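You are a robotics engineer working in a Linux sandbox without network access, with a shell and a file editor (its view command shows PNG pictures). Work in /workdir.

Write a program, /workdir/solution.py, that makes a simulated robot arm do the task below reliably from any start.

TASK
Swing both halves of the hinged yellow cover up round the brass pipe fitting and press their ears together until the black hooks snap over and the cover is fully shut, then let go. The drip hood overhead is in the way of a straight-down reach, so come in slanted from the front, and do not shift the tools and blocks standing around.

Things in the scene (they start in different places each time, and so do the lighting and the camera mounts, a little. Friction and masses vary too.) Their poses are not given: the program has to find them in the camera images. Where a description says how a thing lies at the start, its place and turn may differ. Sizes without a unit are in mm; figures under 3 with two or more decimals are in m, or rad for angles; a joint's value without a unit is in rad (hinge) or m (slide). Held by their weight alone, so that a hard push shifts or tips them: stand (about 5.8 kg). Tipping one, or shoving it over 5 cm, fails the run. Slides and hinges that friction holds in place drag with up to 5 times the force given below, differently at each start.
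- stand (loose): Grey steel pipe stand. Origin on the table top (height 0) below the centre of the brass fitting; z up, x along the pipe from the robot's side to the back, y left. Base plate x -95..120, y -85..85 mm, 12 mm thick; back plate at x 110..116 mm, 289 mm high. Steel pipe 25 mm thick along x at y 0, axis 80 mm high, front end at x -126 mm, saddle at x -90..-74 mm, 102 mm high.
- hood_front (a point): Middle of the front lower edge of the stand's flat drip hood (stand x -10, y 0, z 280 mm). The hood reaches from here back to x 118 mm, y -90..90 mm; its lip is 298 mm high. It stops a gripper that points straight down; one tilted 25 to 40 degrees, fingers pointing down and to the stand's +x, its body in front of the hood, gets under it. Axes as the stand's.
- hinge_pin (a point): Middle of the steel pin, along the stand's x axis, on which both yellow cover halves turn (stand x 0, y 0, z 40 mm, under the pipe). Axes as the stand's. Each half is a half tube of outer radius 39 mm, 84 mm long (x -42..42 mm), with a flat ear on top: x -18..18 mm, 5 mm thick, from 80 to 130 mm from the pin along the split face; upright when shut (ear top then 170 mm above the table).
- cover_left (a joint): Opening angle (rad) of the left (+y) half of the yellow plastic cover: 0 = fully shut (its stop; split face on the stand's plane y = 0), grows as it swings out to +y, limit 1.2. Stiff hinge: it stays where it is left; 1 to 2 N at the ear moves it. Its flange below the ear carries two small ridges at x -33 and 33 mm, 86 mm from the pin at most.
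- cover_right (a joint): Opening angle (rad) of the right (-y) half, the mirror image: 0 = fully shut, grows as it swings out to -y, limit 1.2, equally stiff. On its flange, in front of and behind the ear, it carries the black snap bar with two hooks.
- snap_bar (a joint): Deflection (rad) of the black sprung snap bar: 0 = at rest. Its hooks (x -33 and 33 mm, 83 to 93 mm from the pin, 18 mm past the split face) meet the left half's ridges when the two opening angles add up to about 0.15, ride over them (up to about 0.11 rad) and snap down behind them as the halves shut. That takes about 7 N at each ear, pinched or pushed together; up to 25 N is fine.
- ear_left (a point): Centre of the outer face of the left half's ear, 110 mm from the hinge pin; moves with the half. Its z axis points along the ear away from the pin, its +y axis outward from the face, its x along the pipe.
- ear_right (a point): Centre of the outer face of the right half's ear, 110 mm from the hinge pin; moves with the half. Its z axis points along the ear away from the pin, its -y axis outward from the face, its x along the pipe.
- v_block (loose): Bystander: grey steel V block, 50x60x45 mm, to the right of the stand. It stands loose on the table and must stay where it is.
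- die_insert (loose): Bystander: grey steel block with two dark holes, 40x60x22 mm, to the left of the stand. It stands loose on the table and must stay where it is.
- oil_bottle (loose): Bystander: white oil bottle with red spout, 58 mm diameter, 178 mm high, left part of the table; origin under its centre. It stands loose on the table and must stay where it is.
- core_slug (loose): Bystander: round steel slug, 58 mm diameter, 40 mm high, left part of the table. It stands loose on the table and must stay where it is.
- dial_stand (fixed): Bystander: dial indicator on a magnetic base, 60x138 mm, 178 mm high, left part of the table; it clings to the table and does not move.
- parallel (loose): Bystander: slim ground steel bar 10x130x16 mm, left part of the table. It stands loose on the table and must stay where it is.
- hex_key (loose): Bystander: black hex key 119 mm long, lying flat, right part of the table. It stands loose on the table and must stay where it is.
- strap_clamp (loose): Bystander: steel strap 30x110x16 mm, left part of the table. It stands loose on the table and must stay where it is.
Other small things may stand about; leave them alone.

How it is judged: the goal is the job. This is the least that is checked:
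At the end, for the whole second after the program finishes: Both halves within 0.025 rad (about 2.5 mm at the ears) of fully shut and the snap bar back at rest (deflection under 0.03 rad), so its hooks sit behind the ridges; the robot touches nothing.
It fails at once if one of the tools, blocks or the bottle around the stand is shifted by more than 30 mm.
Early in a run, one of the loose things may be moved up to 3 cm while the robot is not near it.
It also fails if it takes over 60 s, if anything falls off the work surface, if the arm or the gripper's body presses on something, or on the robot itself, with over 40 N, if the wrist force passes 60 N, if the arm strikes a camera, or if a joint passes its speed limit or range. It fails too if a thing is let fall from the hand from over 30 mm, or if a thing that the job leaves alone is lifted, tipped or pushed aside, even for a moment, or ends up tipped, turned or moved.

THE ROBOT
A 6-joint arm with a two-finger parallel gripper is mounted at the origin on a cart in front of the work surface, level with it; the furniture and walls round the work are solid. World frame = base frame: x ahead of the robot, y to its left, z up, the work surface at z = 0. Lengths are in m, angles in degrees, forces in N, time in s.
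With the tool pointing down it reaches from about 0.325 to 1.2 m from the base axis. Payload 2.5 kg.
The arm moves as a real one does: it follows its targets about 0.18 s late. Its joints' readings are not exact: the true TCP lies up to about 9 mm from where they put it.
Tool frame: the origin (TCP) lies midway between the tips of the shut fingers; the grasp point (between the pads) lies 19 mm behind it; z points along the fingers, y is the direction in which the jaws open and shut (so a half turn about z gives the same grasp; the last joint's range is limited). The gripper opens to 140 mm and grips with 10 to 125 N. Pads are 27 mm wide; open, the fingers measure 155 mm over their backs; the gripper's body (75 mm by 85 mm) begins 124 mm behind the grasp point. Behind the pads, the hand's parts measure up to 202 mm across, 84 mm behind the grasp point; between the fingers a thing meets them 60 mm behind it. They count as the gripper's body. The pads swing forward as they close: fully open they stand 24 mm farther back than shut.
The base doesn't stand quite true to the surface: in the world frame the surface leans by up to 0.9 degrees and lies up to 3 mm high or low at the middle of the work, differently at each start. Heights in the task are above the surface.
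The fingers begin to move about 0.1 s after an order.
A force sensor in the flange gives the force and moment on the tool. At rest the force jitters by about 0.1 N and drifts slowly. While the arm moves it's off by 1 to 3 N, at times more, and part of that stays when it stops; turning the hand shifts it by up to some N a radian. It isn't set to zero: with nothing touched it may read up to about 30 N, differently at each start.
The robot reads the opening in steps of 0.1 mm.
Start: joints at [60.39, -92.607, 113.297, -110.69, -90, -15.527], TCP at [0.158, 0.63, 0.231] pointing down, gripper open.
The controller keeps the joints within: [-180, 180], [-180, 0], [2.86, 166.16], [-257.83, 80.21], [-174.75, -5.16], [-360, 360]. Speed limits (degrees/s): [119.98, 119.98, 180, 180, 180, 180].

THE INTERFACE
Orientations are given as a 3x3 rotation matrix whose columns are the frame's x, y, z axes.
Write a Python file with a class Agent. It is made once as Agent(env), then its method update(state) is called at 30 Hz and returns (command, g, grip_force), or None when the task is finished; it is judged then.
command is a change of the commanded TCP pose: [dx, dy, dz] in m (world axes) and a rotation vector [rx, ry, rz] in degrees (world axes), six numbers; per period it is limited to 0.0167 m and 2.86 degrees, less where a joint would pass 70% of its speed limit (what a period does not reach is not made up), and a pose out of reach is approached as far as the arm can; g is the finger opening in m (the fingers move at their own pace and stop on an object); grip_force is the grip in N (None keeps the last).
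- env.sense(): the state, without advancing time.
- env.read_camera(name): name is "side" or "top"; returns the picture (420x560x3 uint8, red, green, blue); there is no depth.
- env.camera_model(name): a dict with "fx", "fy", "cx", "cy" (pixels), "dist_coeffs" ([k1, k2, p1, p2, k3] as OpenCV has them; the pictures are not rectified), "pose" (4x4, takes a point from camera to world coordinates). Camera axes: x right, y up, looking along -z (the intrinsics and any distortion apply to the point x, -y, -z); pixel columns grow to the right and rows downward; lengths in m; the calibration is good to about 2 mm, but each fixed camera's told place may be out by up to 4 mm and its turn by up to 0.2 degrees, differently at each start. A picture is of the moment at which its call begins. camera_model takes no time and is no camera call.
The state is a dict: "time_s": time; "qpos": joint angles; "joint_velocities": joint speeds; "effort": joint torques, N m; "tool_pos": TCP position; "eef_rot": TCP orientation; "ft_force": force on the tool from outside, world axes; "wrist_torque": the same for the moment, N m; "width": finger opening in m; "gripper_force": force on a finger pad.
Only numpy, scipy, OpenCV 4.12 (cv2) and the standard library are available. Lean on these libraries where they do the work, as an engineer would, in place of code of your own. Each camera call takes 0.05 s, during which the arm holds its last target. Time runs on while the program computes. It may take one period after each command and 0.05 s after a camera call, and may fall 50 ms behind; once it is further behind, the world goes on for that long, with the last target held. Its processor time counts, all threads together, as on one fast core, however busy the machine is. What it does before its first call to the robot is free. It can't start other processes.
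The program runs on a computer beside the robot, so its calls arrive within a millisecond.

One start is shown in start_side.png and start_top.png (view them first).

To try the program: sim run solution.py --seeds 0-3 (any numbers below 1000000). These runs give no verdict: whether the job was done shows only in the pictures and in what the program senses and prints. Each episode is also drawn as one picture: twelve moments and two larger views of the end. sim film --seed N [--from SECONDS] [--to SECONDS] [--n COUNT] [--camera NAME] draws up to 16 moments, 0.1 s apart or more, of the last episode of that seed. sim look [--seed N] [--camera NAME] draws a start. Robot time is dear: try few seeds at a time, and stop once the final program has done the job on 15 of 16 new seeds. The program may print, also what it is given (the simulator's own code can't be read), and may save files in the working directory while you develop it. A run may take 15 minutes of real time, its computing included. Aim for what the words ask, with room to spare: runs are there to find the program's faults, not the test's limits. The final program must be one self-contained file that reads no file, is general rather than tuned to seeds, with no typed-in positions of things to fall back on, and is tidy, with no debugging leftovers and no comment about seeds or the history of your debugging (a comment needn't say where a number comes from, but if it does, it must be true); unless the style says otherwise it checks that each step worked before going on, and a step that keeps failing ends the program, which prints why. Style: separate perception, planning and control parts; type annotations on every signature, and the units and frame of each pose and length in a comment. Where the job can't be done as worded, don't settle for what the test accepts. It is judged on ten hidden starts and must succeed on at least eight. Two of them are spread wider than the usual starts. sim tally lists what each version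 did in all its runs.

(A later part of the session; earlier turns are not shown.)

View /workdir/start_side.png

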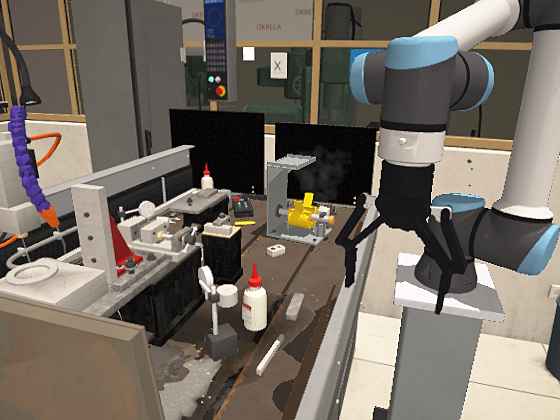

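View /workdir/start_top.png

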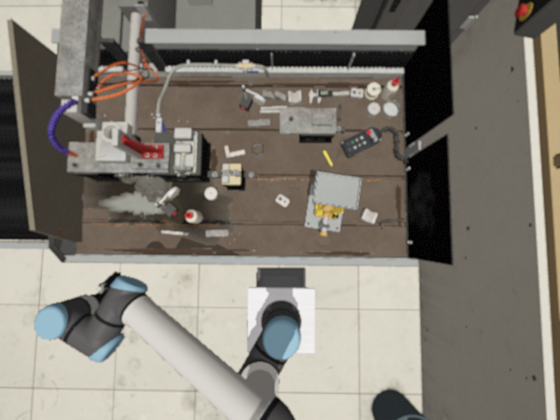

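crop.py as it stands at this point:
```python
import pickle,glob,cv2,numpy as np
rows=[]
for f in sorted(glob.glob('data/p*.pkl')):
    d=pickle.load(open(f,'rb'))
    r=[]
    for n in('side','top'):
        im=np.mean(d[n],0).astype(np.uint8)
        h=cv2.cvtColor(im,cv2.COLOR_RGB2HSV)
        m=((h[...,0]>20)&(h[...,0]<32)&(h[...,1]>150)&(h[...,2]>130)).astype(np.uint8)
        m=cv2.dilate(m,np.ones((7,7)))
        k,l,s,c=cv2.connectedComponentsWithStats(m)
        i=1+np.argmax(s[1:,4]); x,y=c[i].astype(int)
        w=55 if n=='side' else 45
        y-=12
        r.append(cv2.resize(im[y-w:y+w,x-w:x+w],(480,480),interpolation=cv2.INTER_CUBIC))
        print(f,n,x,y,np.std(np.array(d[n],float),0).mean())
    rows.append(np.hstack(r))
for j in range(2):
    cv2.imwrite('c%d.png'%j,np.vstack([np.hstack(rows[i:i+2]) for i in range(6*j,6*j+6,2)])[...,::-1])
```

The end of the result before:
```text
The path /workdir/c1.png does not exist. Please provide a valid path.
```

```bash
cd /workdir; sed -i 's/        m=cv2.dilate/        m[:150]=0;m[:,:200]=0;m[:,400:]=0\n        m=cv2.dilate/' crop.py; python crop.py | tail -3; ls data
```

View /workdir/c0.png

View /workdir/c1.png

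```text
data/p10.pkl top 312 183 0.6353064217594553
data/p11.pkl side 294 212 0.8248174959564734
data/p11.pkl top 303 203 0.6739072671573901
p00.pkl
p01.pkl
p02.pkl
p03.pkl
p04.pkl
p05.pkl
p06.pkl
p07.pkl
p08.pkl
p09.pkl
p10.pkl
p11.pkl
```

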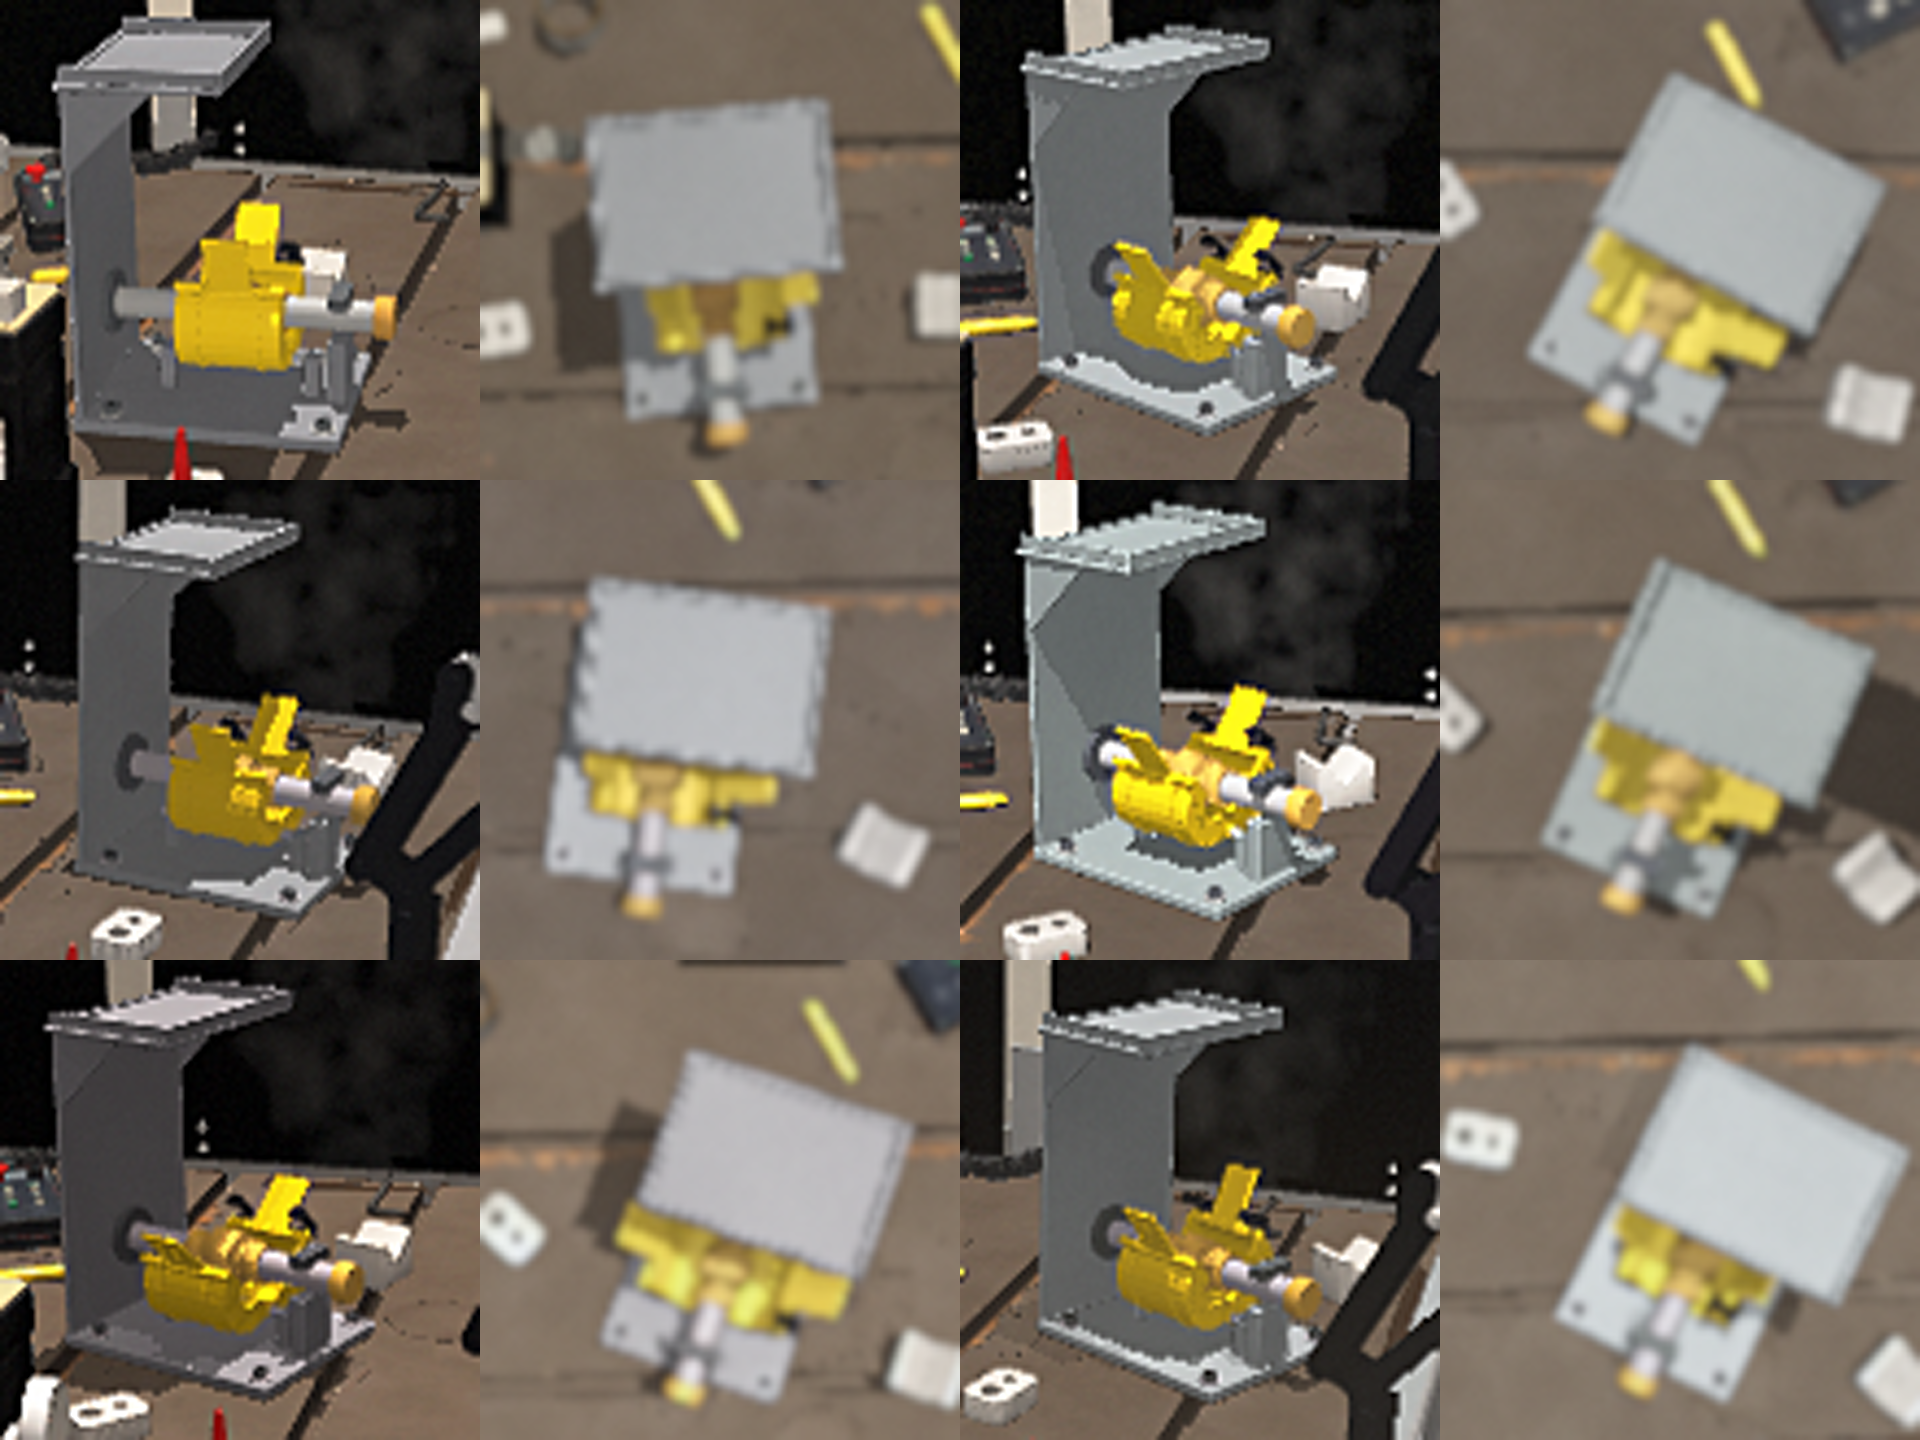

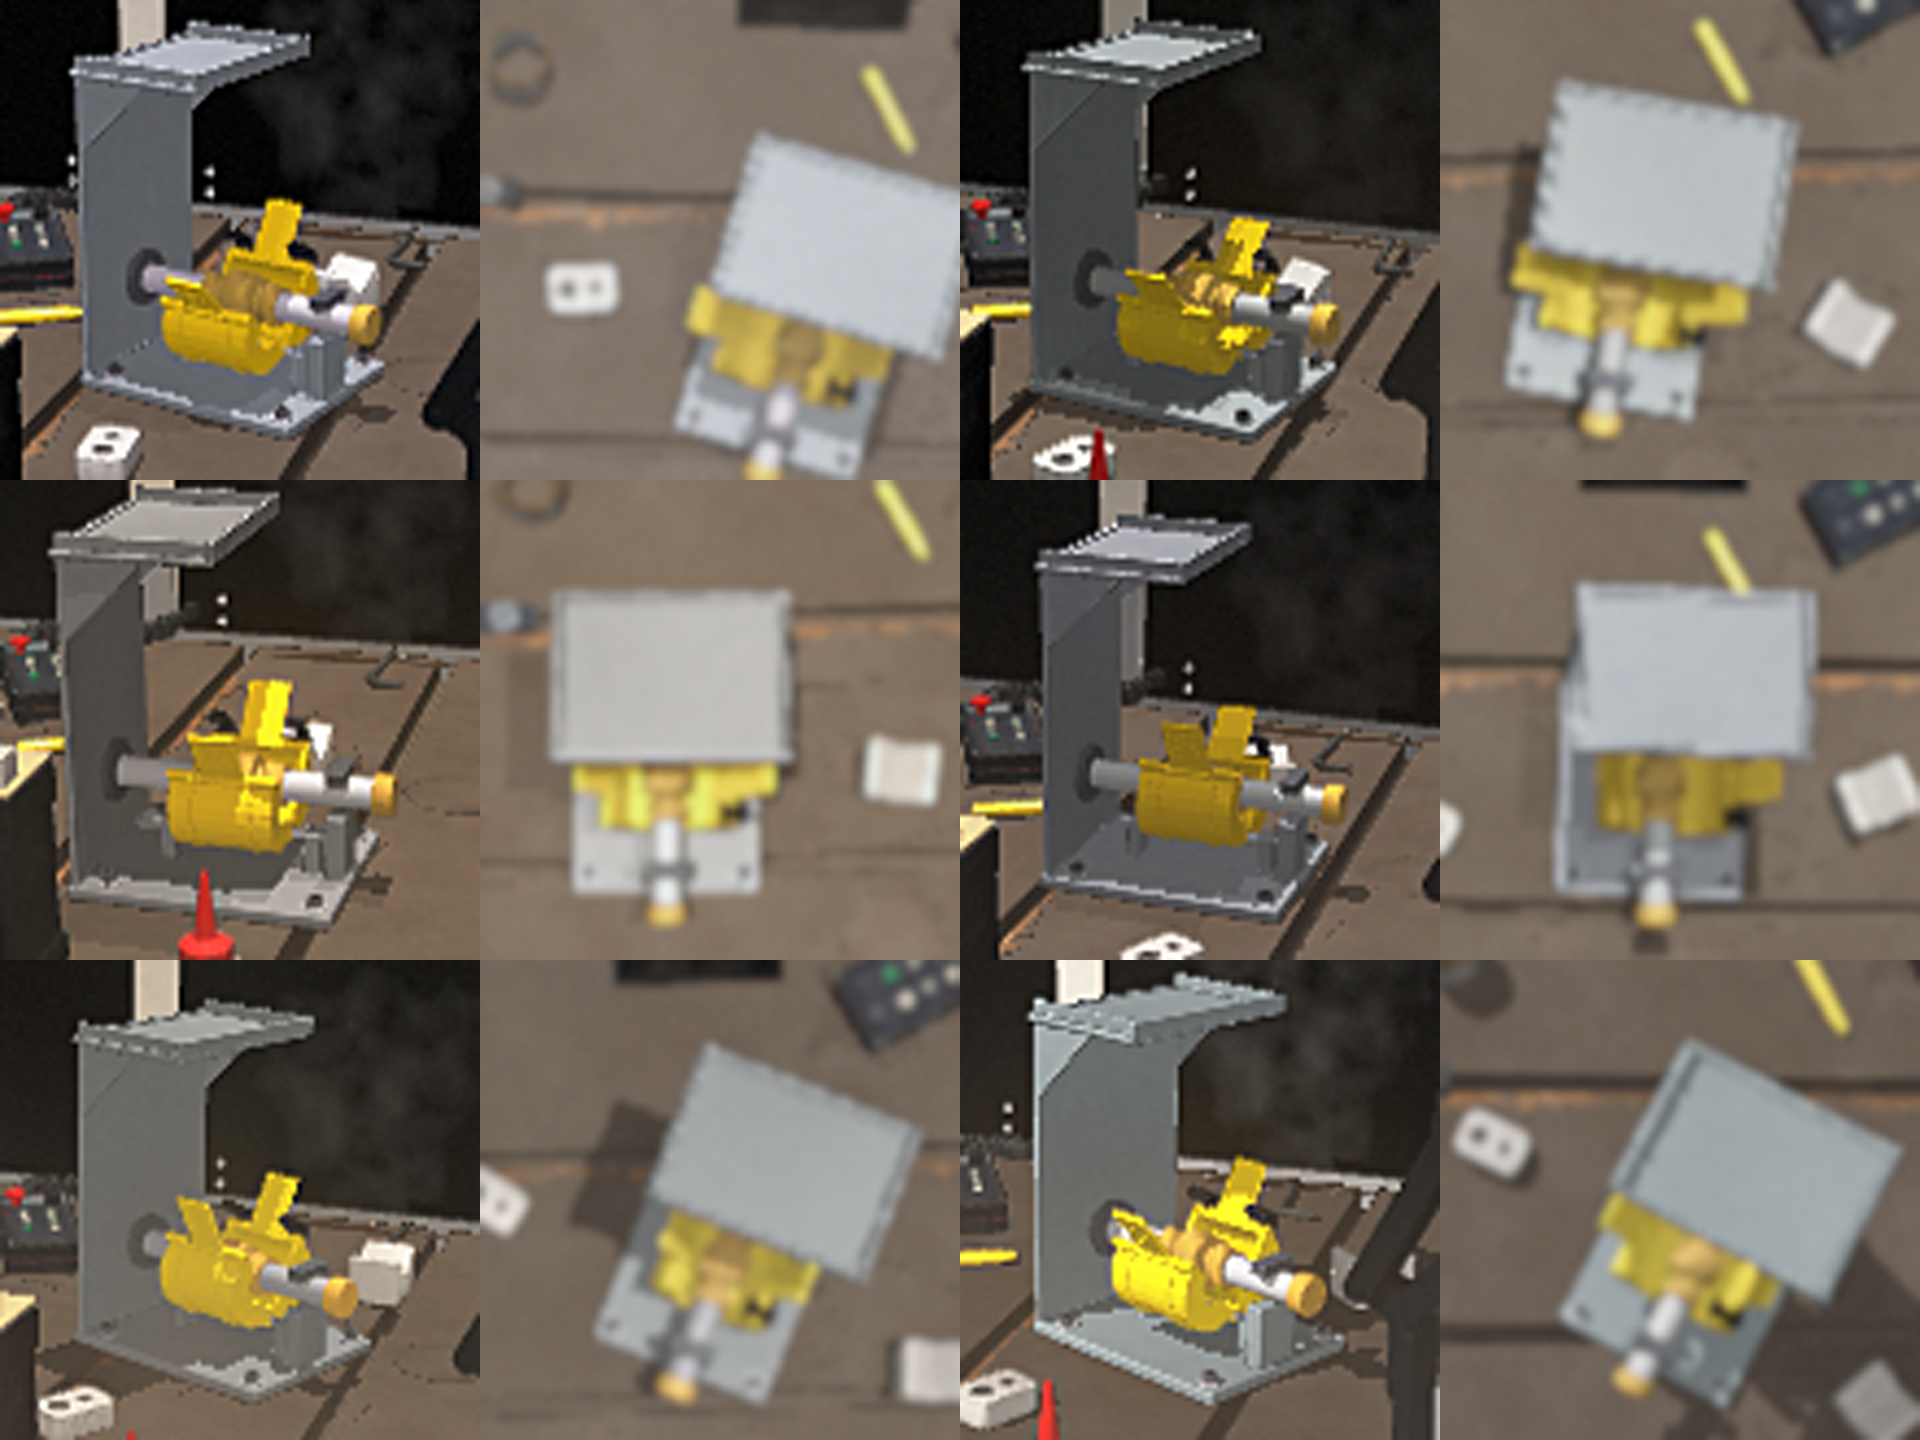

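```bash
cd /workdir; sim look --seed 3 --camera x; sim film --seed 3 --n 1; ls -la pics; cat > fk.py <<'E'
import numpy as np
def fk(q,dh,tool):
    T=np.diag([-1.,-1,1,1]); Ts=[]
    d1,a2,a3,d4,d5,d6=dh
    for th,d,a,al in zip(np.radians(q),[d1,0,0,d4,d5,d6+tool],[0,a2,a3,0,0,0],np.radians([90,0,0,90,-90,0])):
        c,s,ca,sa=np.cos(th),np.sin(th),np.cos(al),np.sin(al)
        T=T@np.array([[c,-s*ca,s*sa,a*c],[s,c*ca,-c*sa,a*s],[0,sa,ca,d],[0,0,0,1]]);Ts.append(T)
    return Ts
if __name__=='__main__':
  q=[60.39,-92.607,113.297,-110.69,-90,-15.527]
  for dh in([.1807,-.6127,-.57155,.17415,.11985,.11655],[.1273,-.612,-.5723,.163941,.1157,.0922]):
    print(fk(q,dh,0)[-1].round(4))
E
python fk.py
python - <<'E'
import pickle,cv2,numpy as np
o=[]
for k,(sx,sy,tx,ty) in {0:(275,214,282,189),1:(287,208,321,193),5:(307,210,313,209)}.items():
    d=pickle.load(open('data/p%02d.pkl'%k,'rb'));r=[]
    for n,x,y in(('side',sx,sy),('top',tx,ty)):
        im=np.mean(d[n],0).astype(np.float32)[y-40:y+40,x-40:x+40]
        R,G,B=im[...,0],im[...,1],im[...,2]
        a=np.clip((np.minimum(R,G)-B)/(G+15),0,1); b=np.clip((G-B)/(R-B+1e-3)-.5,0,.5)*2*(a>.3)
        for z in (im,np.dstack([a]*3)*255,np.dstack([b]*3)*255): r.append(cv2.resize(z,(320,320),interpolation=0))
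    o.append(np.hstack(r))
cv2.imwrite('c0.png',np.vstack(o)[...,::-1])
E
```

View /workdir/c0.png

```text
picture: /workdir/pics/part_0_3.png
total 244
drwxr-xr-x 2 agent agent   4096 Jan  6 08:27 .
drwxr-xr-x 4 agent agent   4096 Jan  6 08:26 ..
-rw-r--r-- 1 agent agent 238224 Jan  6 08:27 part_0_3.png
[[ 0.9699 -0.2433 -0.      0.1582]
 [-0.2433 -0.9699  0.      0.6309]
 [-0.     -0.     -1.      0.4743]
 [ 0.      0.      0.      1.    ]]
[[ 0.9699 -0.2433 -0.      0.1654]
 [-0.2433 -0.9699  0.      0.6229]
 [-0.     -0.     -1.      0.4443]
 [ 0.      0.      0.      1.    ]]
refused: cameras: side, top
[ WARN:0@0.800] global loadsave.cpp:1063 imwrite_ Unsupported depth image for selected encoder is fallbacked to CV_8U.
```

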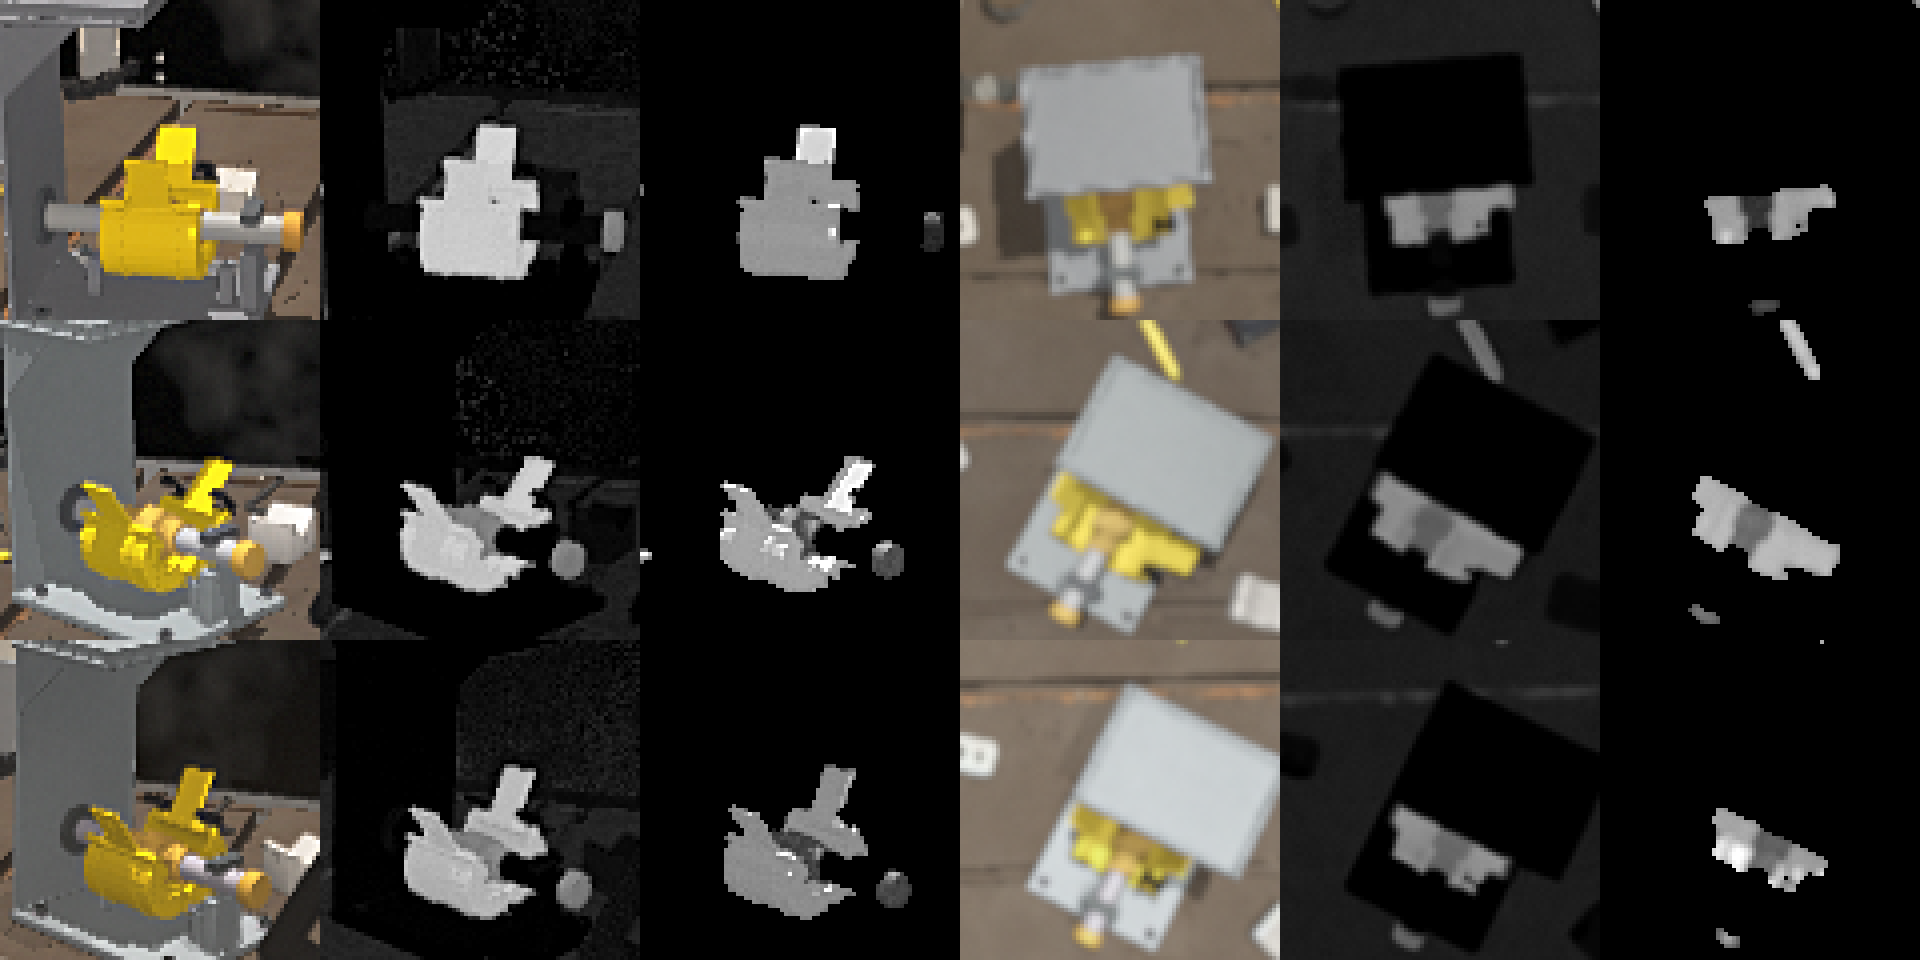

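```bash
cd /workdir; cat > head.py <<'E'
"""Shut the hinged yellow pipe cover and snap its hooks.

Perception fits a silhouette model of the stand to both cameras. Each half that
is too far open for the jaws is pushed up with the back of the shut fingers.
Then the ears are pinched while the hand yields sideways to the wrist force.

Lengths are in m, angles in rad, forces in N and times in s, unless noted.
World frame: the robot's base. Stand frame: origin on the table under the
fitting, x along the pipe away from the robot, y left, z up.
"""
from __future__ import annotations

from dataclasses import dataclass
from typing import Any, Generator, Iterable, Optional

import cv2
import numpy as np
from scipy.optimize import least_squares
from scipy.spatial.transform import Rotation

Array = np.ndarray
State = dict[str, Any]
Command = tuple[Array, float, float]  # pose step (world; m, degrees), opening (m), grip (N)
Steps = Generator[Command, None, Any]  # an action: one command per control period

LEFT, RIGHT = 1, -1  # sign of a half's side along the stand's y axis
PIN_HEIGHT = 0.040  # m, hinge pin above the table
EAR_REACH = 0.130  # m, from the pin to the tip of an ear
EAR_THICKNESS = 0.005  # m
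HINGE_LIMIT = 1.2  # rad


class StepFailed(Exception):
    """A step did not have the effect that it should have."""


@dataclass(frozen=True)
class Stand:
    """Where the stand is and how far its cover is open."""

    origin: Array  # m, world
    yaw: float  # rad, about world z
    opening: dict[int, float]  # rad, by side

    @property
    def rotation(self) -> Array:
        """Columns: the stand's axes in the world."""
        return Rotation.from_rotvec([0.0, 0.0, self.yaw]).as_matrix()

    def to_world(self, points: Array) -> Array:
        """Take points (m) from the stand frame to the world."""
        return points @ self.rotation.T + self.origin


def swing(points: Array, side: int, angle: float) -> Array:
    """Place points of a half (m: along the pin, out of the split face, away
    from the pin) in the stand frame (m) for an opening angle (rad)."""
    x, out, up = points.T
    cos, sin = np.cos(angle), np.sin(angle)
    return np.stack([x, side * (out * cos + up * sin), PIN_HEIGHT + up * cos - out * sin], -1)


# ------------------------------------------------------------------ perception


def box(x: tuple[float, float], y: tuple[float, float], z: tuple[float, float]) -> Array:
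    """Corners (m) of a box with the given extents (m)."""
    return np.array([[a, b, c] for a in x for b in y for c in z])


def tube(x: tuple[float, float], height: float, radius: float, arc: float = 2 * np.pi) -> Array:
    """Rim points (m) of a cylinder along x, or of its part from the top round to `arc`."""
    return np.array([[a, radius * np.sin(t), height + radius * np.cos(t)]
                     for a in x for t in np.linspace(0.0, arc, 13)])


# Convex parts with their colour as (warm, steel); warm is yellow or brass.
# The half's parts are in the frame that swing() takes, the others in the stand frame (m).
WARM, STEEL = (255, 0), (0, 255)
HALF_PARTS = [
    tube((-0.042, 0.042), 0.040, 0.039, np.pi),
    box((-0.042, 0.042), (0.0, EAR_THICKNESS), (0.076, 0.086)),
    box((-0.018, 0.018), (0.0, EAR_THICKNESS), (0.080, EAR_REACH)),
]
PARTS_BEHIND = [
    (box((-0.095, 0.120), (-0.085, 0.085), (0.0, 0.012)), STEEL),  # base plate
    (box((0.110, 0.116), (-0.085, 0.085), (0.0, 0.289)), STEEL),  # back plate
]
PARTS_BETWEEN = [
    (tube((-0.114, 0.110), 0.080, 0.0125), STEEL),  # pipe
    (tube((-0.026, 0.026), 0.080, 0.021), WARM),  # fitting
]
PARTS_IN_FRONT = [
    (tube((-0.126, -0.114), 0.080, 0.015), WARM),  # pipe cap
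    (box((-0.010, 0.118), (-0.090, 0.090), (0.280, 0.298)), STEEL),  # hood
]


class Camera:
    """One averaged picture with its calibration, split into colour classes."""

    FRAMES = 2

    def __init__(self, env: Any, name: str) -> None:
        model = env.camera_model(name)
        pose = np.asarray(model["pose"])
        self.position = pose[:3, 3]  # m, world
        self.axes = pose[:3, :3] * [1, -1, -1]  # OpenCV's camera axes in the world
        self.matrix = np.array([[model["fx"], 0, model["cx"]], [0, model["fy"], model["cy"]], [0, 0, 1]])
        self.distortion = np.asarray(model["dist_coeffs"], float)
        picture = np.mean([env.read_camera(name) for _ in range(self.FRAMES)], 0, dtype=np.float32)
        red, green, blue = cv2.split(picture)
        self.warm = np.clip(((np.minimum(red, green) - blue) / (green + 15) - 0.22) / 0.16, 0, 1)
        self.redness = (red - blue) / (green + 15)
        self.lit = (picture.max(2) > 55).astype(np.float32)

    def project(self, points: Array) -> Array:
        """Pixels at which world points (m) appear."""
        local = (points - self.position) @ self.axes
        return cv2.projectPoints(local, np.zeros(3), np.zeros(3), self.matrix, self.distortion)[0][:, 0]

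    def locate(self, pixel: Array, height: float) -> Array:
        """World point (m) at a given height (m) that appears at a pixel."""
        x, y = cv2.undistortPoints(np.array([[pixel]], float), self.matrix, self.distortion)[0, 0]
        ray = self.axes @ [x, y, 1.0]
        return self.position + ray * (height - self.position[2]) / ray[2]


class View:
    """A square window of a picture round the stand, to be compared with the model."""

    OVERSAMPLING = 3

    def __init__(self, camera: Camera, centre: Array, size: int, from_above: bool) -> None:
        """`centre` is a world point (m), `size` the window's edge in pixels."""
        self.camera, self.size = camera, size
        self.corner = np.round(camera.project(centre[None])[0] - size / 2)  # pixels
        warm, redness, lit = (self._crop(a) for a in (camera.warm, camera.redness, camera.lit))
        if from_above:  # steel stands out from the brown table; dark pixels are the hand or the hooks
            grey, table = np.percentile(redness[lit > 0], [5, 55])
            steel = np.clip((0.85 * (table - grey) - (redness - grey)) / (0.7 * (table - grey) + 1e-6), 0, 1)
            self.seen, self.weight = np.dstack([warm, steel]), np.dstack([lit, 0.7 * lit])
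        else:  # the background is cluttered with grey, so only the warm class counts
            self.seen, self.weight = np.dstack([warm, 0 * warm]), np.float32([1, 0])

    def _crop(self, image: Array) -> Array:
        middle = self.corner + (self.size - 1) / 2
        return cv2.getRectSubPix(image, (self.size, self.size), (float(middle[0]), float(middle[1])))

    def render(self, stand: Stand, shift: Array) -> Array:
        """Share of each pixel in each class, with the model moved by `shift` (pixels)."""
        near = LEFT if (self.camera.position - stand.origin) @ stand.rotation[:, 1] > 0 else RIGHT
        halves = {side: [(swing(part, side, stand.opening[side]), WARM) for part in HALF_PARTS]
                  for side in (LEFT, RIGHT)}
        parts = PARTS_BEHIND + halves[-near] + PARTS_BETWEEN + halves[near] + PARTS_IN_FRONT
        pixels = self.camera.project(stand.to_world(np.vstack([points for points, _ in parts])))
        fine = np.round(((pixels + shift - self.corner + 0.5) * self.OVERSAMPLING - 0.5) * 16).astype(np.int32)
        canvas = np.zeros((self.size * self.OVERSAMPLING,) * 2 + (2,), np.uint8)
        ends = np.cumsum([len(points) for points, _ in parts])
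        for outline, (_, colour) in zip(np.split(fine, ends[:-1]), parts):
            cv2.fillConvexPoly(canvas, cv2.convexHull(outline), colour, shift=4)
        return cv2.resize(canvas, (self.size, self.size), interpolation=cv2.INTER_AREA) / np.float32(255)

    def difference(self, stand: Stand, shift: Array, blur: float) -> Array:
        """Weighted model minus picture, smoothed over `blur` pixels."""
        error = (self.render(stand, shift) - self.seen) * self.weight
        return cv2.GaussianBlur(error, (0, 0), blur)[::2, ::2].ravel()

    def overlap(self, stand: Stand, shift: Array) -> float:
        """Intersection over union of the modelled and the seen warm silhouette."""
        model, seen = ((a * self.weight)[..., 0] for a in (self.render(stand, shift), self.seen))
        return float(np.minimum(model, seen).sum() / max(np.maximum(model, seen).sum(), 1.0))


def search_stand(top: Camera) -> Stand:
    """Rough pose of the stand: match its top view round every sizeable warm blob."""
    _, _, stats, centres = cv2.connectedComponentsWithStats((top.warm > 0.5).astype(np.uint8))
    margin, opening = 16, {LEFT: 0.5, RIGHT: 0.5}  # pixels, rad
    best_score, best = 0.45, None
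    for area, centre in zip(stats[1:, cv2.CC_STAT_AREA], centres[1:]):
        point = top.locate(centre, 0.09)
        if not 40 < area < 900 or point[0] < 0.2 or np.hypot(point[0], point[1]) > 1.2:
            continue
        view = View(top, point, 128, True)
        for yaw in np.radians(np.arange(-90, 91, 7.5)):
            model = view.render(Stand(point * [1, 1, 0], yaw, opening), np.zeros(2))
            template = model[margin:-margin, margin:-margin]
            scores = np.mean([cv2.matchTemplate(view.seen[..., k].astype(np.float32), template[..., k].copy(),
                                                cv2.TM_CCOEFF_NORMED) for k in range(2)], 0)
            _, score, _, place = cv2.minMaxLoc(scores)
            if score > best_score:
                origin = top.locate(centre + place - margin, 0.09) * [1, 1, 0]
                best_score, best = score, Stand(origin, yaw, opening)
    if best is None:
        raise StepFailed("the stand is not to be seen from above")
    return best


class StandFit:
    """Least-squares fit of the model to both views.

    The unknowns are the origin (m, world), the yaw and the two openings (rad),
    and an image shift (pixels) per camera that takes up its calibration error.
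    """

    STEP = np.array([0.002, 0.002, 0.002, 0.015, 0.03, 0.03, 0.5, 0.5, 0.5, 0.5])
    HEIGHT_SPREAD = 0.002  # m, of the table
    SHIFT_SPREAD = 1.0  # pixels
    PRIOR_WEIGHT = 0.5
    MIN_OVERLAP = 0.6

    def __init__(self, top: Camera, side: Camera, guess: Stand) -> None:
        self.views = [View(top, guess.to_world(np.array([0.01, 0.0, 0.12])), 96, True),
                      View(side, guess.to_world(np.array([-0.02, 0.0, 0.10])), 88, False)]
        self.values = np.r_[guess.origin, guess.yaw, guess.opening[LEFT], guess.opening[RIGHT], np.zeros(4)]

    @staticmethod
    def _stand(values: Array) -> Stand:
        return Stand(values[:3].copy(), float(values[3]), {LEFT: float(values[4]), RIGHT: float(values[5])})

    def _residual(self, values: Array, blur: float) -> Array:
        stand, shifts = self._stand(values), values[6:].reshape(2, 2)
        prior = self.PRIOR_WEIGHT * np.r_[values[2] / self.HEIGHT_SPREAD, values[6:] / self.SHIFT_SPREAD]
        return np.concatenate([v.difference(stand, s, blur) for v, s in zip(self.views, shifts)] + [prior])

    def _jacobian(self, values: Array, blur: float) -> Array:
        return np.stack([(self._residual(values + step, blur) - self._residual(values - step, blur)) / (2 * size)
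                         for step, size in zip(np.diag(self.STEP), self.STEP)], 1)

    def _refine(self, blur: float, evaluations: int) -> None:
        self.values = least_squares(self._residual, self.values, self._jacobian, x_scale=self.STEP,
                                    ftol=3e-3, max_nfev=evaluations, args=(blur,)).x

    def _scan_opening(self, index: int) -> None:
        trials = np.tile(self.values, (16, 1))
        trials[:, index] = np.linspace(0.0, HINGE_LIMIT, len(trials))
        self.values = trials[np.argmin([np.square(self._residual(t, 1.0)).sum() for t in trials])]

    def solve(self) -> Stand:
        """Fit coarsely, scan each opening for its best value, fit finely."""
        self._refine(2.5, 4)
        self._scan_opening(4)
        self._scan_opening(5)
        self._refine(1.0, 6)
        stand = self._stand(self.values)
        overlap = min(v.overlap(stand, s) for v, s in zip(self.views, self.values[6:].reshape(2, 2)))
        if overlap < self.MIN_OVERLAP:
            raise StepFailed(f"the model does not match the pictures (overlap {overlap:.2f})")
        return stand


def observe(env: Any) -> Stand:
    """Take pictures and measure the stand and its cover."""
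    top, side = Camera(env, "top"), Camera(env, "side")
    return StandFit(top, side, search_stand(top)).solve()
E
cat > tp.py <<'E'
import sys,pickle,glob,time,cv2,numpy as np
cv2.setNumThreads(1)
import importlib; H=importlib.import_module(sys.argv[1])
class Env:
    def __init__(s,d): s.d=d;s.i=0
    def camera_model(s,n): return s.d[n+'_m']
    def read_camera(s,n): s.i+=1; return s.d[n][s.i%len(s.d[n])]
rows=[]
for f in sorted(glob.glob(sys.argv[2])):
    d=pickle.load(open(f,'rb'));e=Env(d);t=time.process_time()
    top,side=H.Camera(e,'top'),H.Camera(e,'side');g=H.search_stand(top);t1=time.process_time()
    F=H.StandFit(top,side,g);s=F.solve();sh=F.values[6:].reshape(2,2)
    print(f,np.round(g.origin[:2],3),round(g.yaw,2),F.values.round(3).tolist(),[round(v.overlap(s,x),2) for v,x in zip(F.views,sh)],'%.2f %.2f'%(t1-t,time.process_time()-t1))
    r=[]
    for v,x,n in zip(F.views,sh,('top','side')):
        im=cv2.resize(v._crop(d[n][0]),(480,480),interpolation=cv2.INTER_CUBIC)
        m=cv2.resize(v.render(s,x),(480,480),interpolation=cv2.INTER_LINEAR)
        for k,c in((0,(255,0,0)),(1,(0,255,0))):
            cv2.drawContours(im,cv2.findContours((m[...,k]>.5).astype(np.uint8),cv2.RETR_LIST,1)[0],-1,c,1)
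        r.append(im)
    rows.append(np.hstack(r))
while len(rows)%6: rows.append(rows[0]*0)
for j in range(len(rows)//6):
    cv2.imwrite('c%d.png'%j,np.vstack([np.hstack(rows[i:i+2]) for i in range(6*j,6*j+6,2)])[...,::-1])
E
OMP_NUM_THREADS=1 python tp.py head 'data/p*.pkl'
```

View /workdir/c0.png

```text
data/p00.pkl [0.545 0.006] 0.13 [0.547, 0.001, 0.0, 0.078, 0.41, 0.672, -0.84, 0.427, 0.281, -0.257] [0.75, 0.92] 1.07 0.85
data/p01.pkl [ 0.559 -0.149] -0.52 [0.557, -0.152, -0.001, -0.495, 0.607, 0.832, -0.052, -0.076, 0.09, 0.974] [0.78, 0.82] 1.12 0.98
data/p02.pkl [ 0.513 -0.163] -0.13 [0.511, -0.162, -0.001, -0.155, 0.516, 0.744, -0.106, -0.425, -0.949, -0.441] [0.73, 0.91] 1.01 0.48
data/p03.pkl [ 0.534 -0.143] -0.39 [0.534, -0.145, -0.002, -0.454, 0.616, 0.694, 0.089, 0.467, -0.595, 1.502] [0.8, 0.87] 0.91 0.89
data/p04.pkl [ 0.559 -0.11 ] -0.39 [0.559, -0.114, -0.001, -0.359, 0.824, 0.888, -0.484, 0.101, -0.796, 0.164] [0.81, 0.86] 1.07 0.73
data/p05.pkl [ 0.489 -0.155] -0.52 [0.49, -0.157, -0.0, -0.487, 0.616, 0.428, -0.141, 0.98, -0.463, -0.106] [0.82, 0.88] 1.04 0.87
data/p06.pkl [ 0.551 -0.133] -0.26 [0.551, -0.138, 0.0, -0.266, 0.828, 0.543, -0.552, -0.18, 0.3, -0.127] [0.74, 0.89] 0.99 0.92
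data/p07.pkl [ 0.564 -0.117] -0.26 [0.562, -0.118, -0.0, -0.188, 0.769, 0.869, -0.463, -0.428, -0.947, -0.209] [0.77, 0.89] 1.08 0.87
data/p08.pkl [0.533 0.009] 0.0 [0.532, 0.005, 0.0, -0.024, 0.599, 0.765, -0.548, -0.003, -0.024, -1.113] [0.79, 0.88] 1.03 0.93
data/p09.pkl [ 0.575 -0.145] 0.0 [0.578, -0.143, -0.002, -0.029, 0.464, 0.843, 0.433, 0.058, 0.166, 1.565] [0.8, 0.9] 0.97 0.76
data/p10.pkl [ 0.581 -0.164] -0.39 [0.58, -0.165, -0.001, -0.407, 0.462, 0.525, -0.622, 0.094, -0.297, 0.807] [0.86, 0.88] 0.54 0.74
data/p11.pkl [ 0.513 -0.097] -0.52 [0.521, -0.097, -0.001, -0.487, 0.694, 0.49, 0.417, 1.644, -1.569, -0.508] [0.78, 0.87] 1.03 0.82
```

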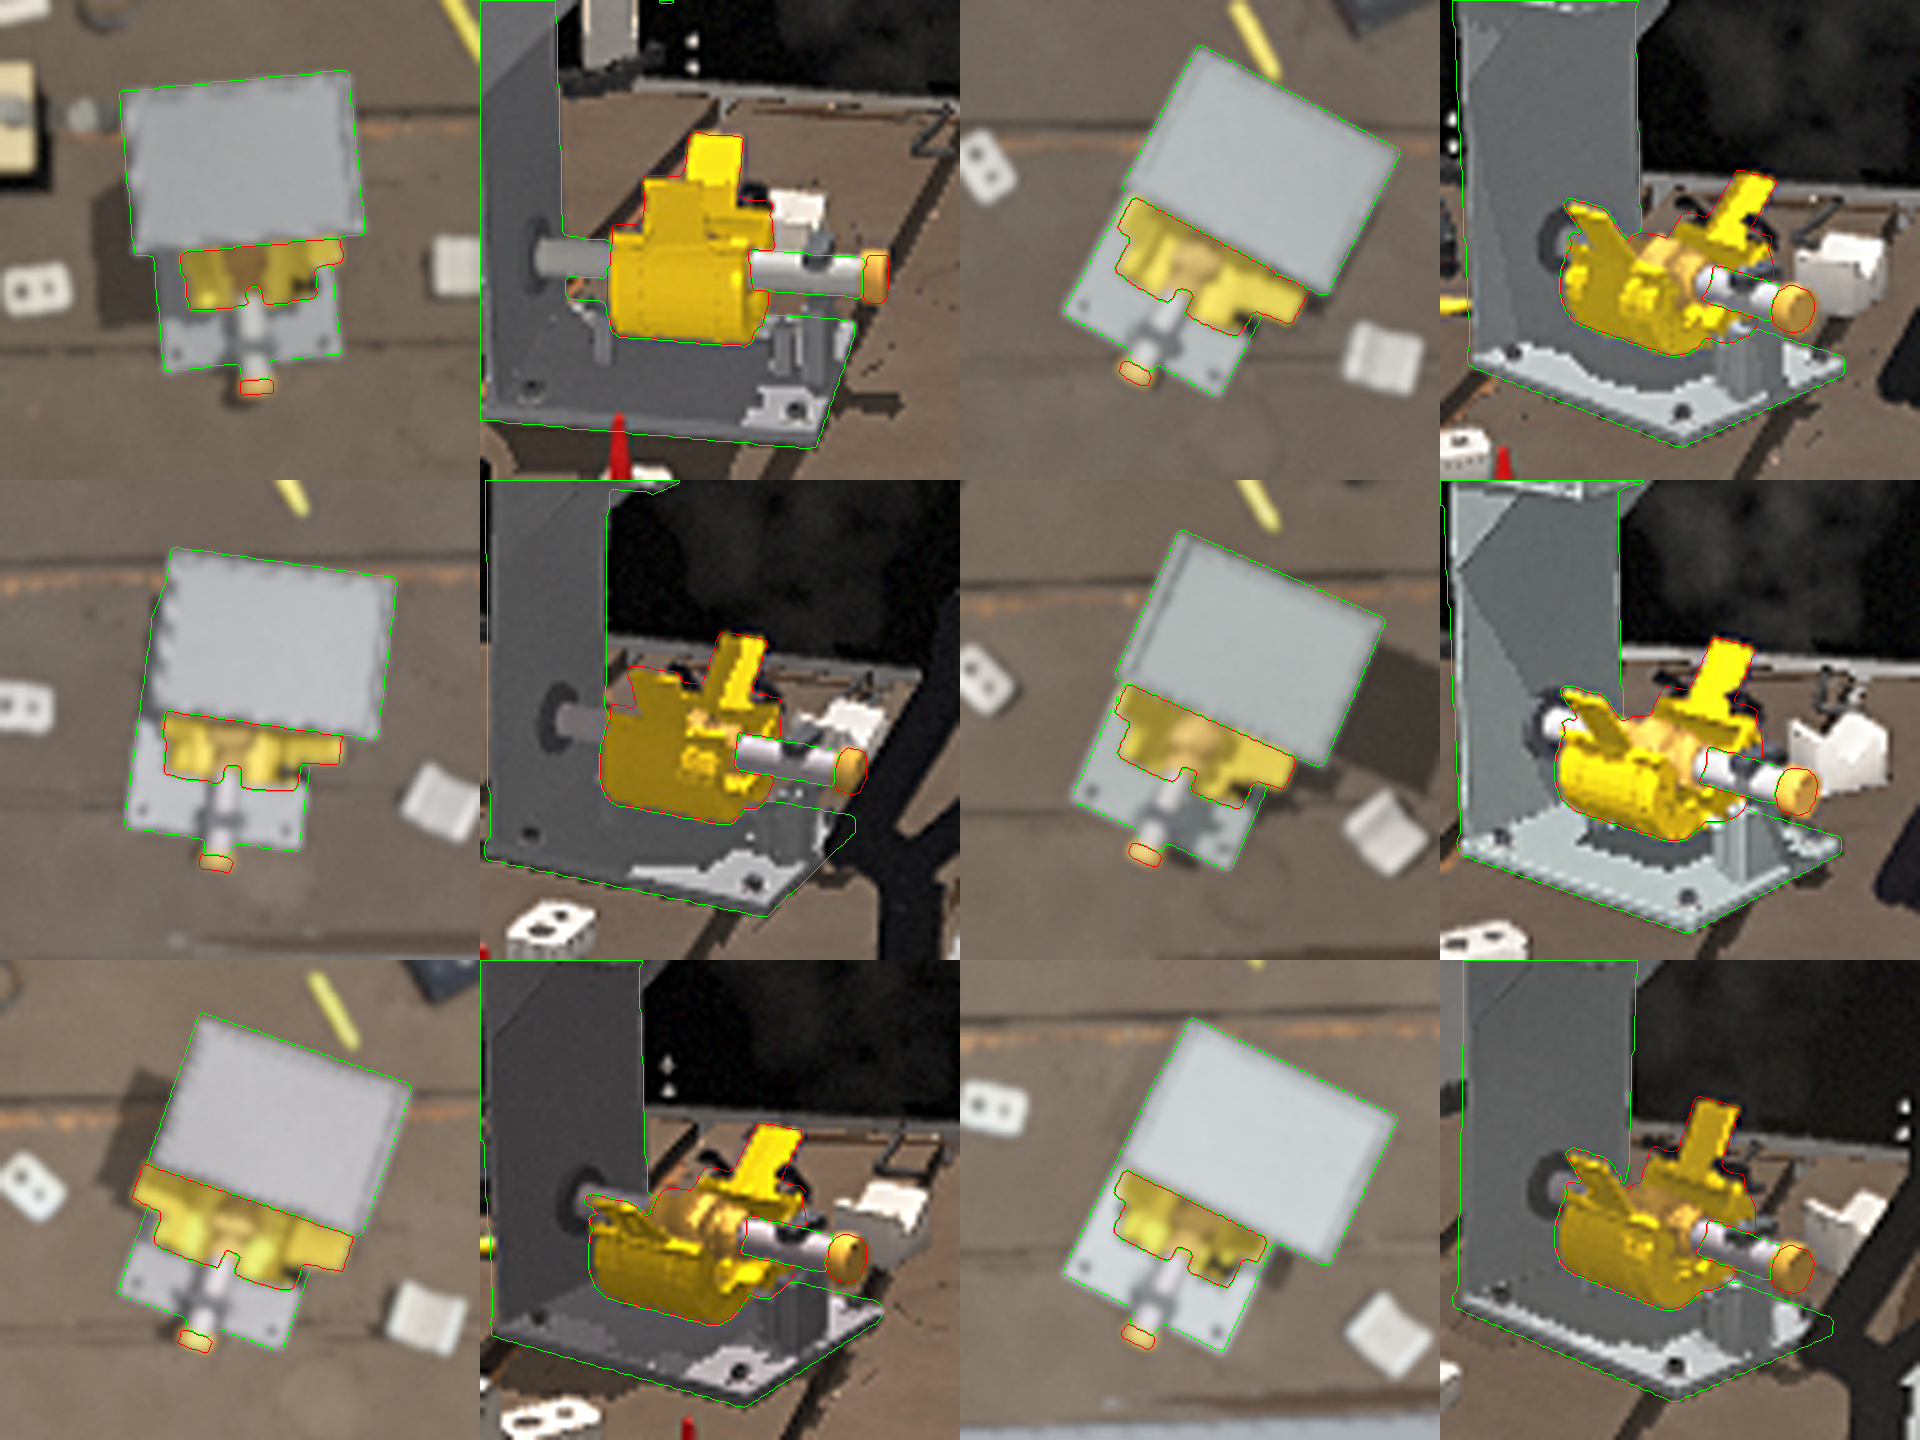

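```bash
cd /workdir; cat > ik.py <<'E'
from fk import *
from scipy.optimize import least_squares
from scipy.spatial.transform import Rotation as Ro
dh=[.1807,-.6127,-.57155,.17415,.11985,.11655]
Z=Ro.from_euler('z',90,degrees=True).as_matrix()
q0=np.array([60.39,-92.607,113.297,-110.69,-90,-15.527])
R0=np.array([[.2433,.9699,0],[.9699,-.2433,0],[0,0,-1]])
C=fk(q0,dh,.243)[-1][:3,:3].T@R0
def ik(p,R,q):
    def f(q):
        T=fk(q,dh,.243)[-1]
        return np.r_[T[:3,3]-p,.3*Ro.from_matrix(T[:3,:3]@C@R.T).as_rotvec()]
    r=least_squares(f,q);return r.x,np.linalg.norm(r.fun)
if __name__=='__main__':
 for tilt in(27,32):
  t=np.radians(tilt)
  for (x,y,yaw) in[(.55,0,0),(.49,-.157,-.49),(.49,0,.2),(.46,0,0),(.46,-.05,-.4),(.46,-.1,.15)]:
    S=Ro.from_euler('z',yaw).as_matrix()
    z=np.array([np.sin(t),0,-np.cos(t)]);yy=np.array([0,-1,0.]);R=S@np.c_[np.cross(yy,z),yy,z]
    for l in[(.005,0,.147),(-.04,.13,.21),(-.04,-.13,.21),(-.08,0,.23)]:
        q,e=ik(np.array([x,y,0])+S@l,R,np.array([-30,-110,135,-130,-90,-15.]))
        Ts=fk(q,dh,.243)
        print(tilt,x,y,yaw,l,q.round(0),round(e,4),'wrist r %.3f'%np.hypot(*Ts[4][:2,3]))
E
python ik.py
```

```text
27 0.55 0 0 (0.005, 0, 0.147) [ -26. -111.  147. -150.  -78.  -24.] 0.0 wrist r 0.392
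27 0.55 0 0 (-0.04, 0.13, 0.21) [  -7. -119.  144. -142.  -87.   -7.] 0.0 wrist r 0.370
27 0.55 0 0 (-0.04, -0.13, 0.21) [ -49. -121.  143. -130.  -70.  -45.] 0.0 wrist r 0.370
27 0.55 0 0 (-0.08, 0, 0.23) [ -35. -133.  146. -126.  -75.  -32.] 0.0 wrist r 0.307
27 0.49 -0.157 -0.49 (0.005, 0, 0.147) [ -42. -116.  150. -150.  -84.  -13.] 0.0 wrist r 0.360
27 0.49 -0.157 -0.49 (-0.04, 0.13, 0.21) [ -19. -118.  144. -142.  -94.    8.] 0.0 wrist r 0.376
27 0.49 -0.157 -0.49 (-0.04, -0.13, 0.21) [ -70. -133.  147. -125.  -72.  -39.] 0.0 wrist r 0.305
27 0.49 -0.157 -0.49 (-0.08, 0, 0.23) [ -47. -138.  147. -125.  -81.  -17.] 0.0 wrist r 0.279
27 0.49 0 0.2 (0.005, 0, 0.147) [ -37. -123.  151. -137.  -70.  -45.] 0.0 wrist r 0.336
27 0.49 0 0.2 (-0.04, 0.13, 0.21) [ -20. -138.  149. -125.  -76.  -29.] 0.0 wrist r 0.279
27 0.49 0 0.2 (-0.04, -0.13, 0.21) [ -57. -125.  143. -119.  -65.  -66.] 0.0 wrist r 0.358
27 0.49 0 0.2 (-0.08, 0, 0.23) [ -54. -145.  146. -103.  -66.  -63.] 0.0 wrist r 0.256
27 0.46 0 0 (0.005, 0, 0.147) [ -35. -129.  153. -137.  -75.  -32.] 0.0 wrist r 0.302
27 0.46 0 0 (-0.04, 0.13, 0.21) [ -10. -135.  149. -131.  -85.   -9.] 0.0 wrist r 0.288
27 0.46 0 0 (-0.04, -0.13, 0.21) [ -64. -138.  147. -112.  -66.  -61.] 0.0 wrist r 0.288
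27 0.46 0 0 (-0.08, 0, 0.23) [ -53. -154.  147. -100.  -69.  -50.] 0.0 wrist r 0.217
27 0.46 -0.05 -0.4 (0.005, 0, 0.147) [ -32. -125.  153. -145.  -86.   -8.] 0.0 wrist r 0.314
27 0.46 -0.05 -0.4 (-0.04, 0.13, 0.21) [  -5. -122.  145. -139.  -98.   16.] 0.0 wrist r 0.356
27 0.46 -0.05 -0.4 (-0.04, -0.13, 0.21) [ -69. -148.  150. -111.  -71.  -42.] 0.0 wrist r 0.240
27 0.46 -0.05 -0.4 (-0.08, 0, 0.23) [ -36. -147.  149. -118.  -84.  -11.] 0.0 wrist r 0.240
27 0.46 -0.1 0.15 (0.005, 0, 0.147) [ -54. -126.  150. -128.  -66.  -60.] 0.0 wrist r 0.328
27 0.46 -0.1 0.15 (-0.04, 0.13, 0.21) [ -47. -148.  149. -106.  -68.  -53.] 0.0 wrist r 0.240
27 0.46 -0.1 0.15 (-0.04, -0.13, 0.21) [ -70. -122.  140. -114.  -64.  -77.] 0.0 wrist r 0.380
27 0.46 -0.1 0.15 (-0.08, 0, 0.23) [ -74. -145.  144.  -93.  -63.  -82.] 0.0 wrist r 0.258
32 0.55 0 0 (0.005, 0, 0.147) [ -29. -113.  151. -157.  -75.  -25.] 0.0 wrist r 0.364
32 0.55 0 0 (-0.04, 0.13, 0.21) [  -8. -121.  147. -148.  -86.   -7.] 0.0 wrist r 0.345
32 0.55 0 0 (-0.04, -0.13, 0.21) [ -52. -124.  146. -133.  -65.  -48.] 0.0 wrist r 0.345
32 0.55 0 0 (-0.08, 0, 0.23) [ -39. -137.  149. -128.  -71.  -34.] 0.0 wrist r 0.279
32 0.49 -0.157 -0.49 (0.005, 0, 0.147) [ -44. -117.  153. -157.  -82.  -13.] 0.0 wrist r 0.334
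32 0.49 -0.157 -0.49 (-0.04, 0.13, 0.21) [ -19. -120.  147. -149.  -95.    8.] 0.0 wrist r 0.354
32 0.49 -0.157 -0.49 (-0.04, -0.13, 0.21) [ -75. -137.  150. -126.  -67.  -42.] 0.0 wrist r 0.278
32 0.49 -0.157 -0.49 (-0.08, 0, 0.23) [ -50. -143.  150. -128.  -78.  -19.] 0.0 wrist r 0.253
32 0.49 0 0.2 (0.005, 0, 0.147) [ -41. -126.  154. -139.  -65.  -48.] 0.0 wrist r 0.310
32 0.49 0 0.2 (-0.04, 0.13, 0.21) [ -25. -143.  152. -126.  -72.  -32.] 0.0 wrist r 0.252
32 0.49 0 0.2 (-0.04, -0.13, 0.21) [ -62. -128.  145. -118.  -59.  -71.] 0.0 wrist r 0.338
32 0.49 0 0.2 (-0.08, 0, 0.23) [ -62. -151.  147.  -96.  -59.  -71.] 0.0 wrist r 0.231
32 0.46 0 0 (0.005, 0, 0.147) [ -39. -133.  157. -139.  -70.  -35.] 0.0 wrist r 0.274
32 0.46 0 0 (-0.04, 0.13, 0.21) [ -12. -139.  152. -135.  -84.  -10.] 0.0 wrist r 0.264
32 0.46 0 0 (-0.04, -0.13, 0.21) [ -71. -143.  149. -108.  -60.  -68.] 0.0 wrist r 0.264
32 0.46 0 0 (-0.08, 0, 0.23) [ -67. -164.  148.  -87.  -61.  -63.] 0.0 wrist r 0.189
32 0.46 -0.05 -0.4 (0.005, 0, 0.147) [ -33. -127.  156. -151.  -85.   -8.] 0.0 wrist r 0.290
32 0.46 -0.05 -0.4 (-0.04, 0.13, 0.21) [  -3. -123.  148. -145. -100.   17.] 0.0 wrist r 0.338
32 0.46 -0.05 -0.4 (-0.04, -0.13, 0.21) [ -77. -156.  152. -106.  -65.  -50.] 0.0 wrist r 0.213
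32 0.46 -0.05 -0.4 (-0.08, 0, 0.23) [ -38. -152.  152. -120.  -82.  -13.] 0.0 wrist r 0.218
32 0.46 -0.1 0.15 (0.005, 0, 0.147) [ -60. -130.  153. -126.  -61.  -65.] 0.0 wrist r 0.305
32 0.46 -0.1 0.15 (-0.04, 0.13, 0.21) [ -57. -157.  151.  -99.  -61.  -61.] 0.0 wrist r 0.213
32 0.46 -0.1 0.15 (-0.04, -0.13, 0.21) [ -75. -124.  143. -113.  -58.  -82.] 0.0 wrist r 0.364
32 0.46 -0.1 0.15 (-0.08, 0, 0.23) [ -83. -149.  145.  -85.  -58.  -92.] 0.0 wrist r 0.238
```

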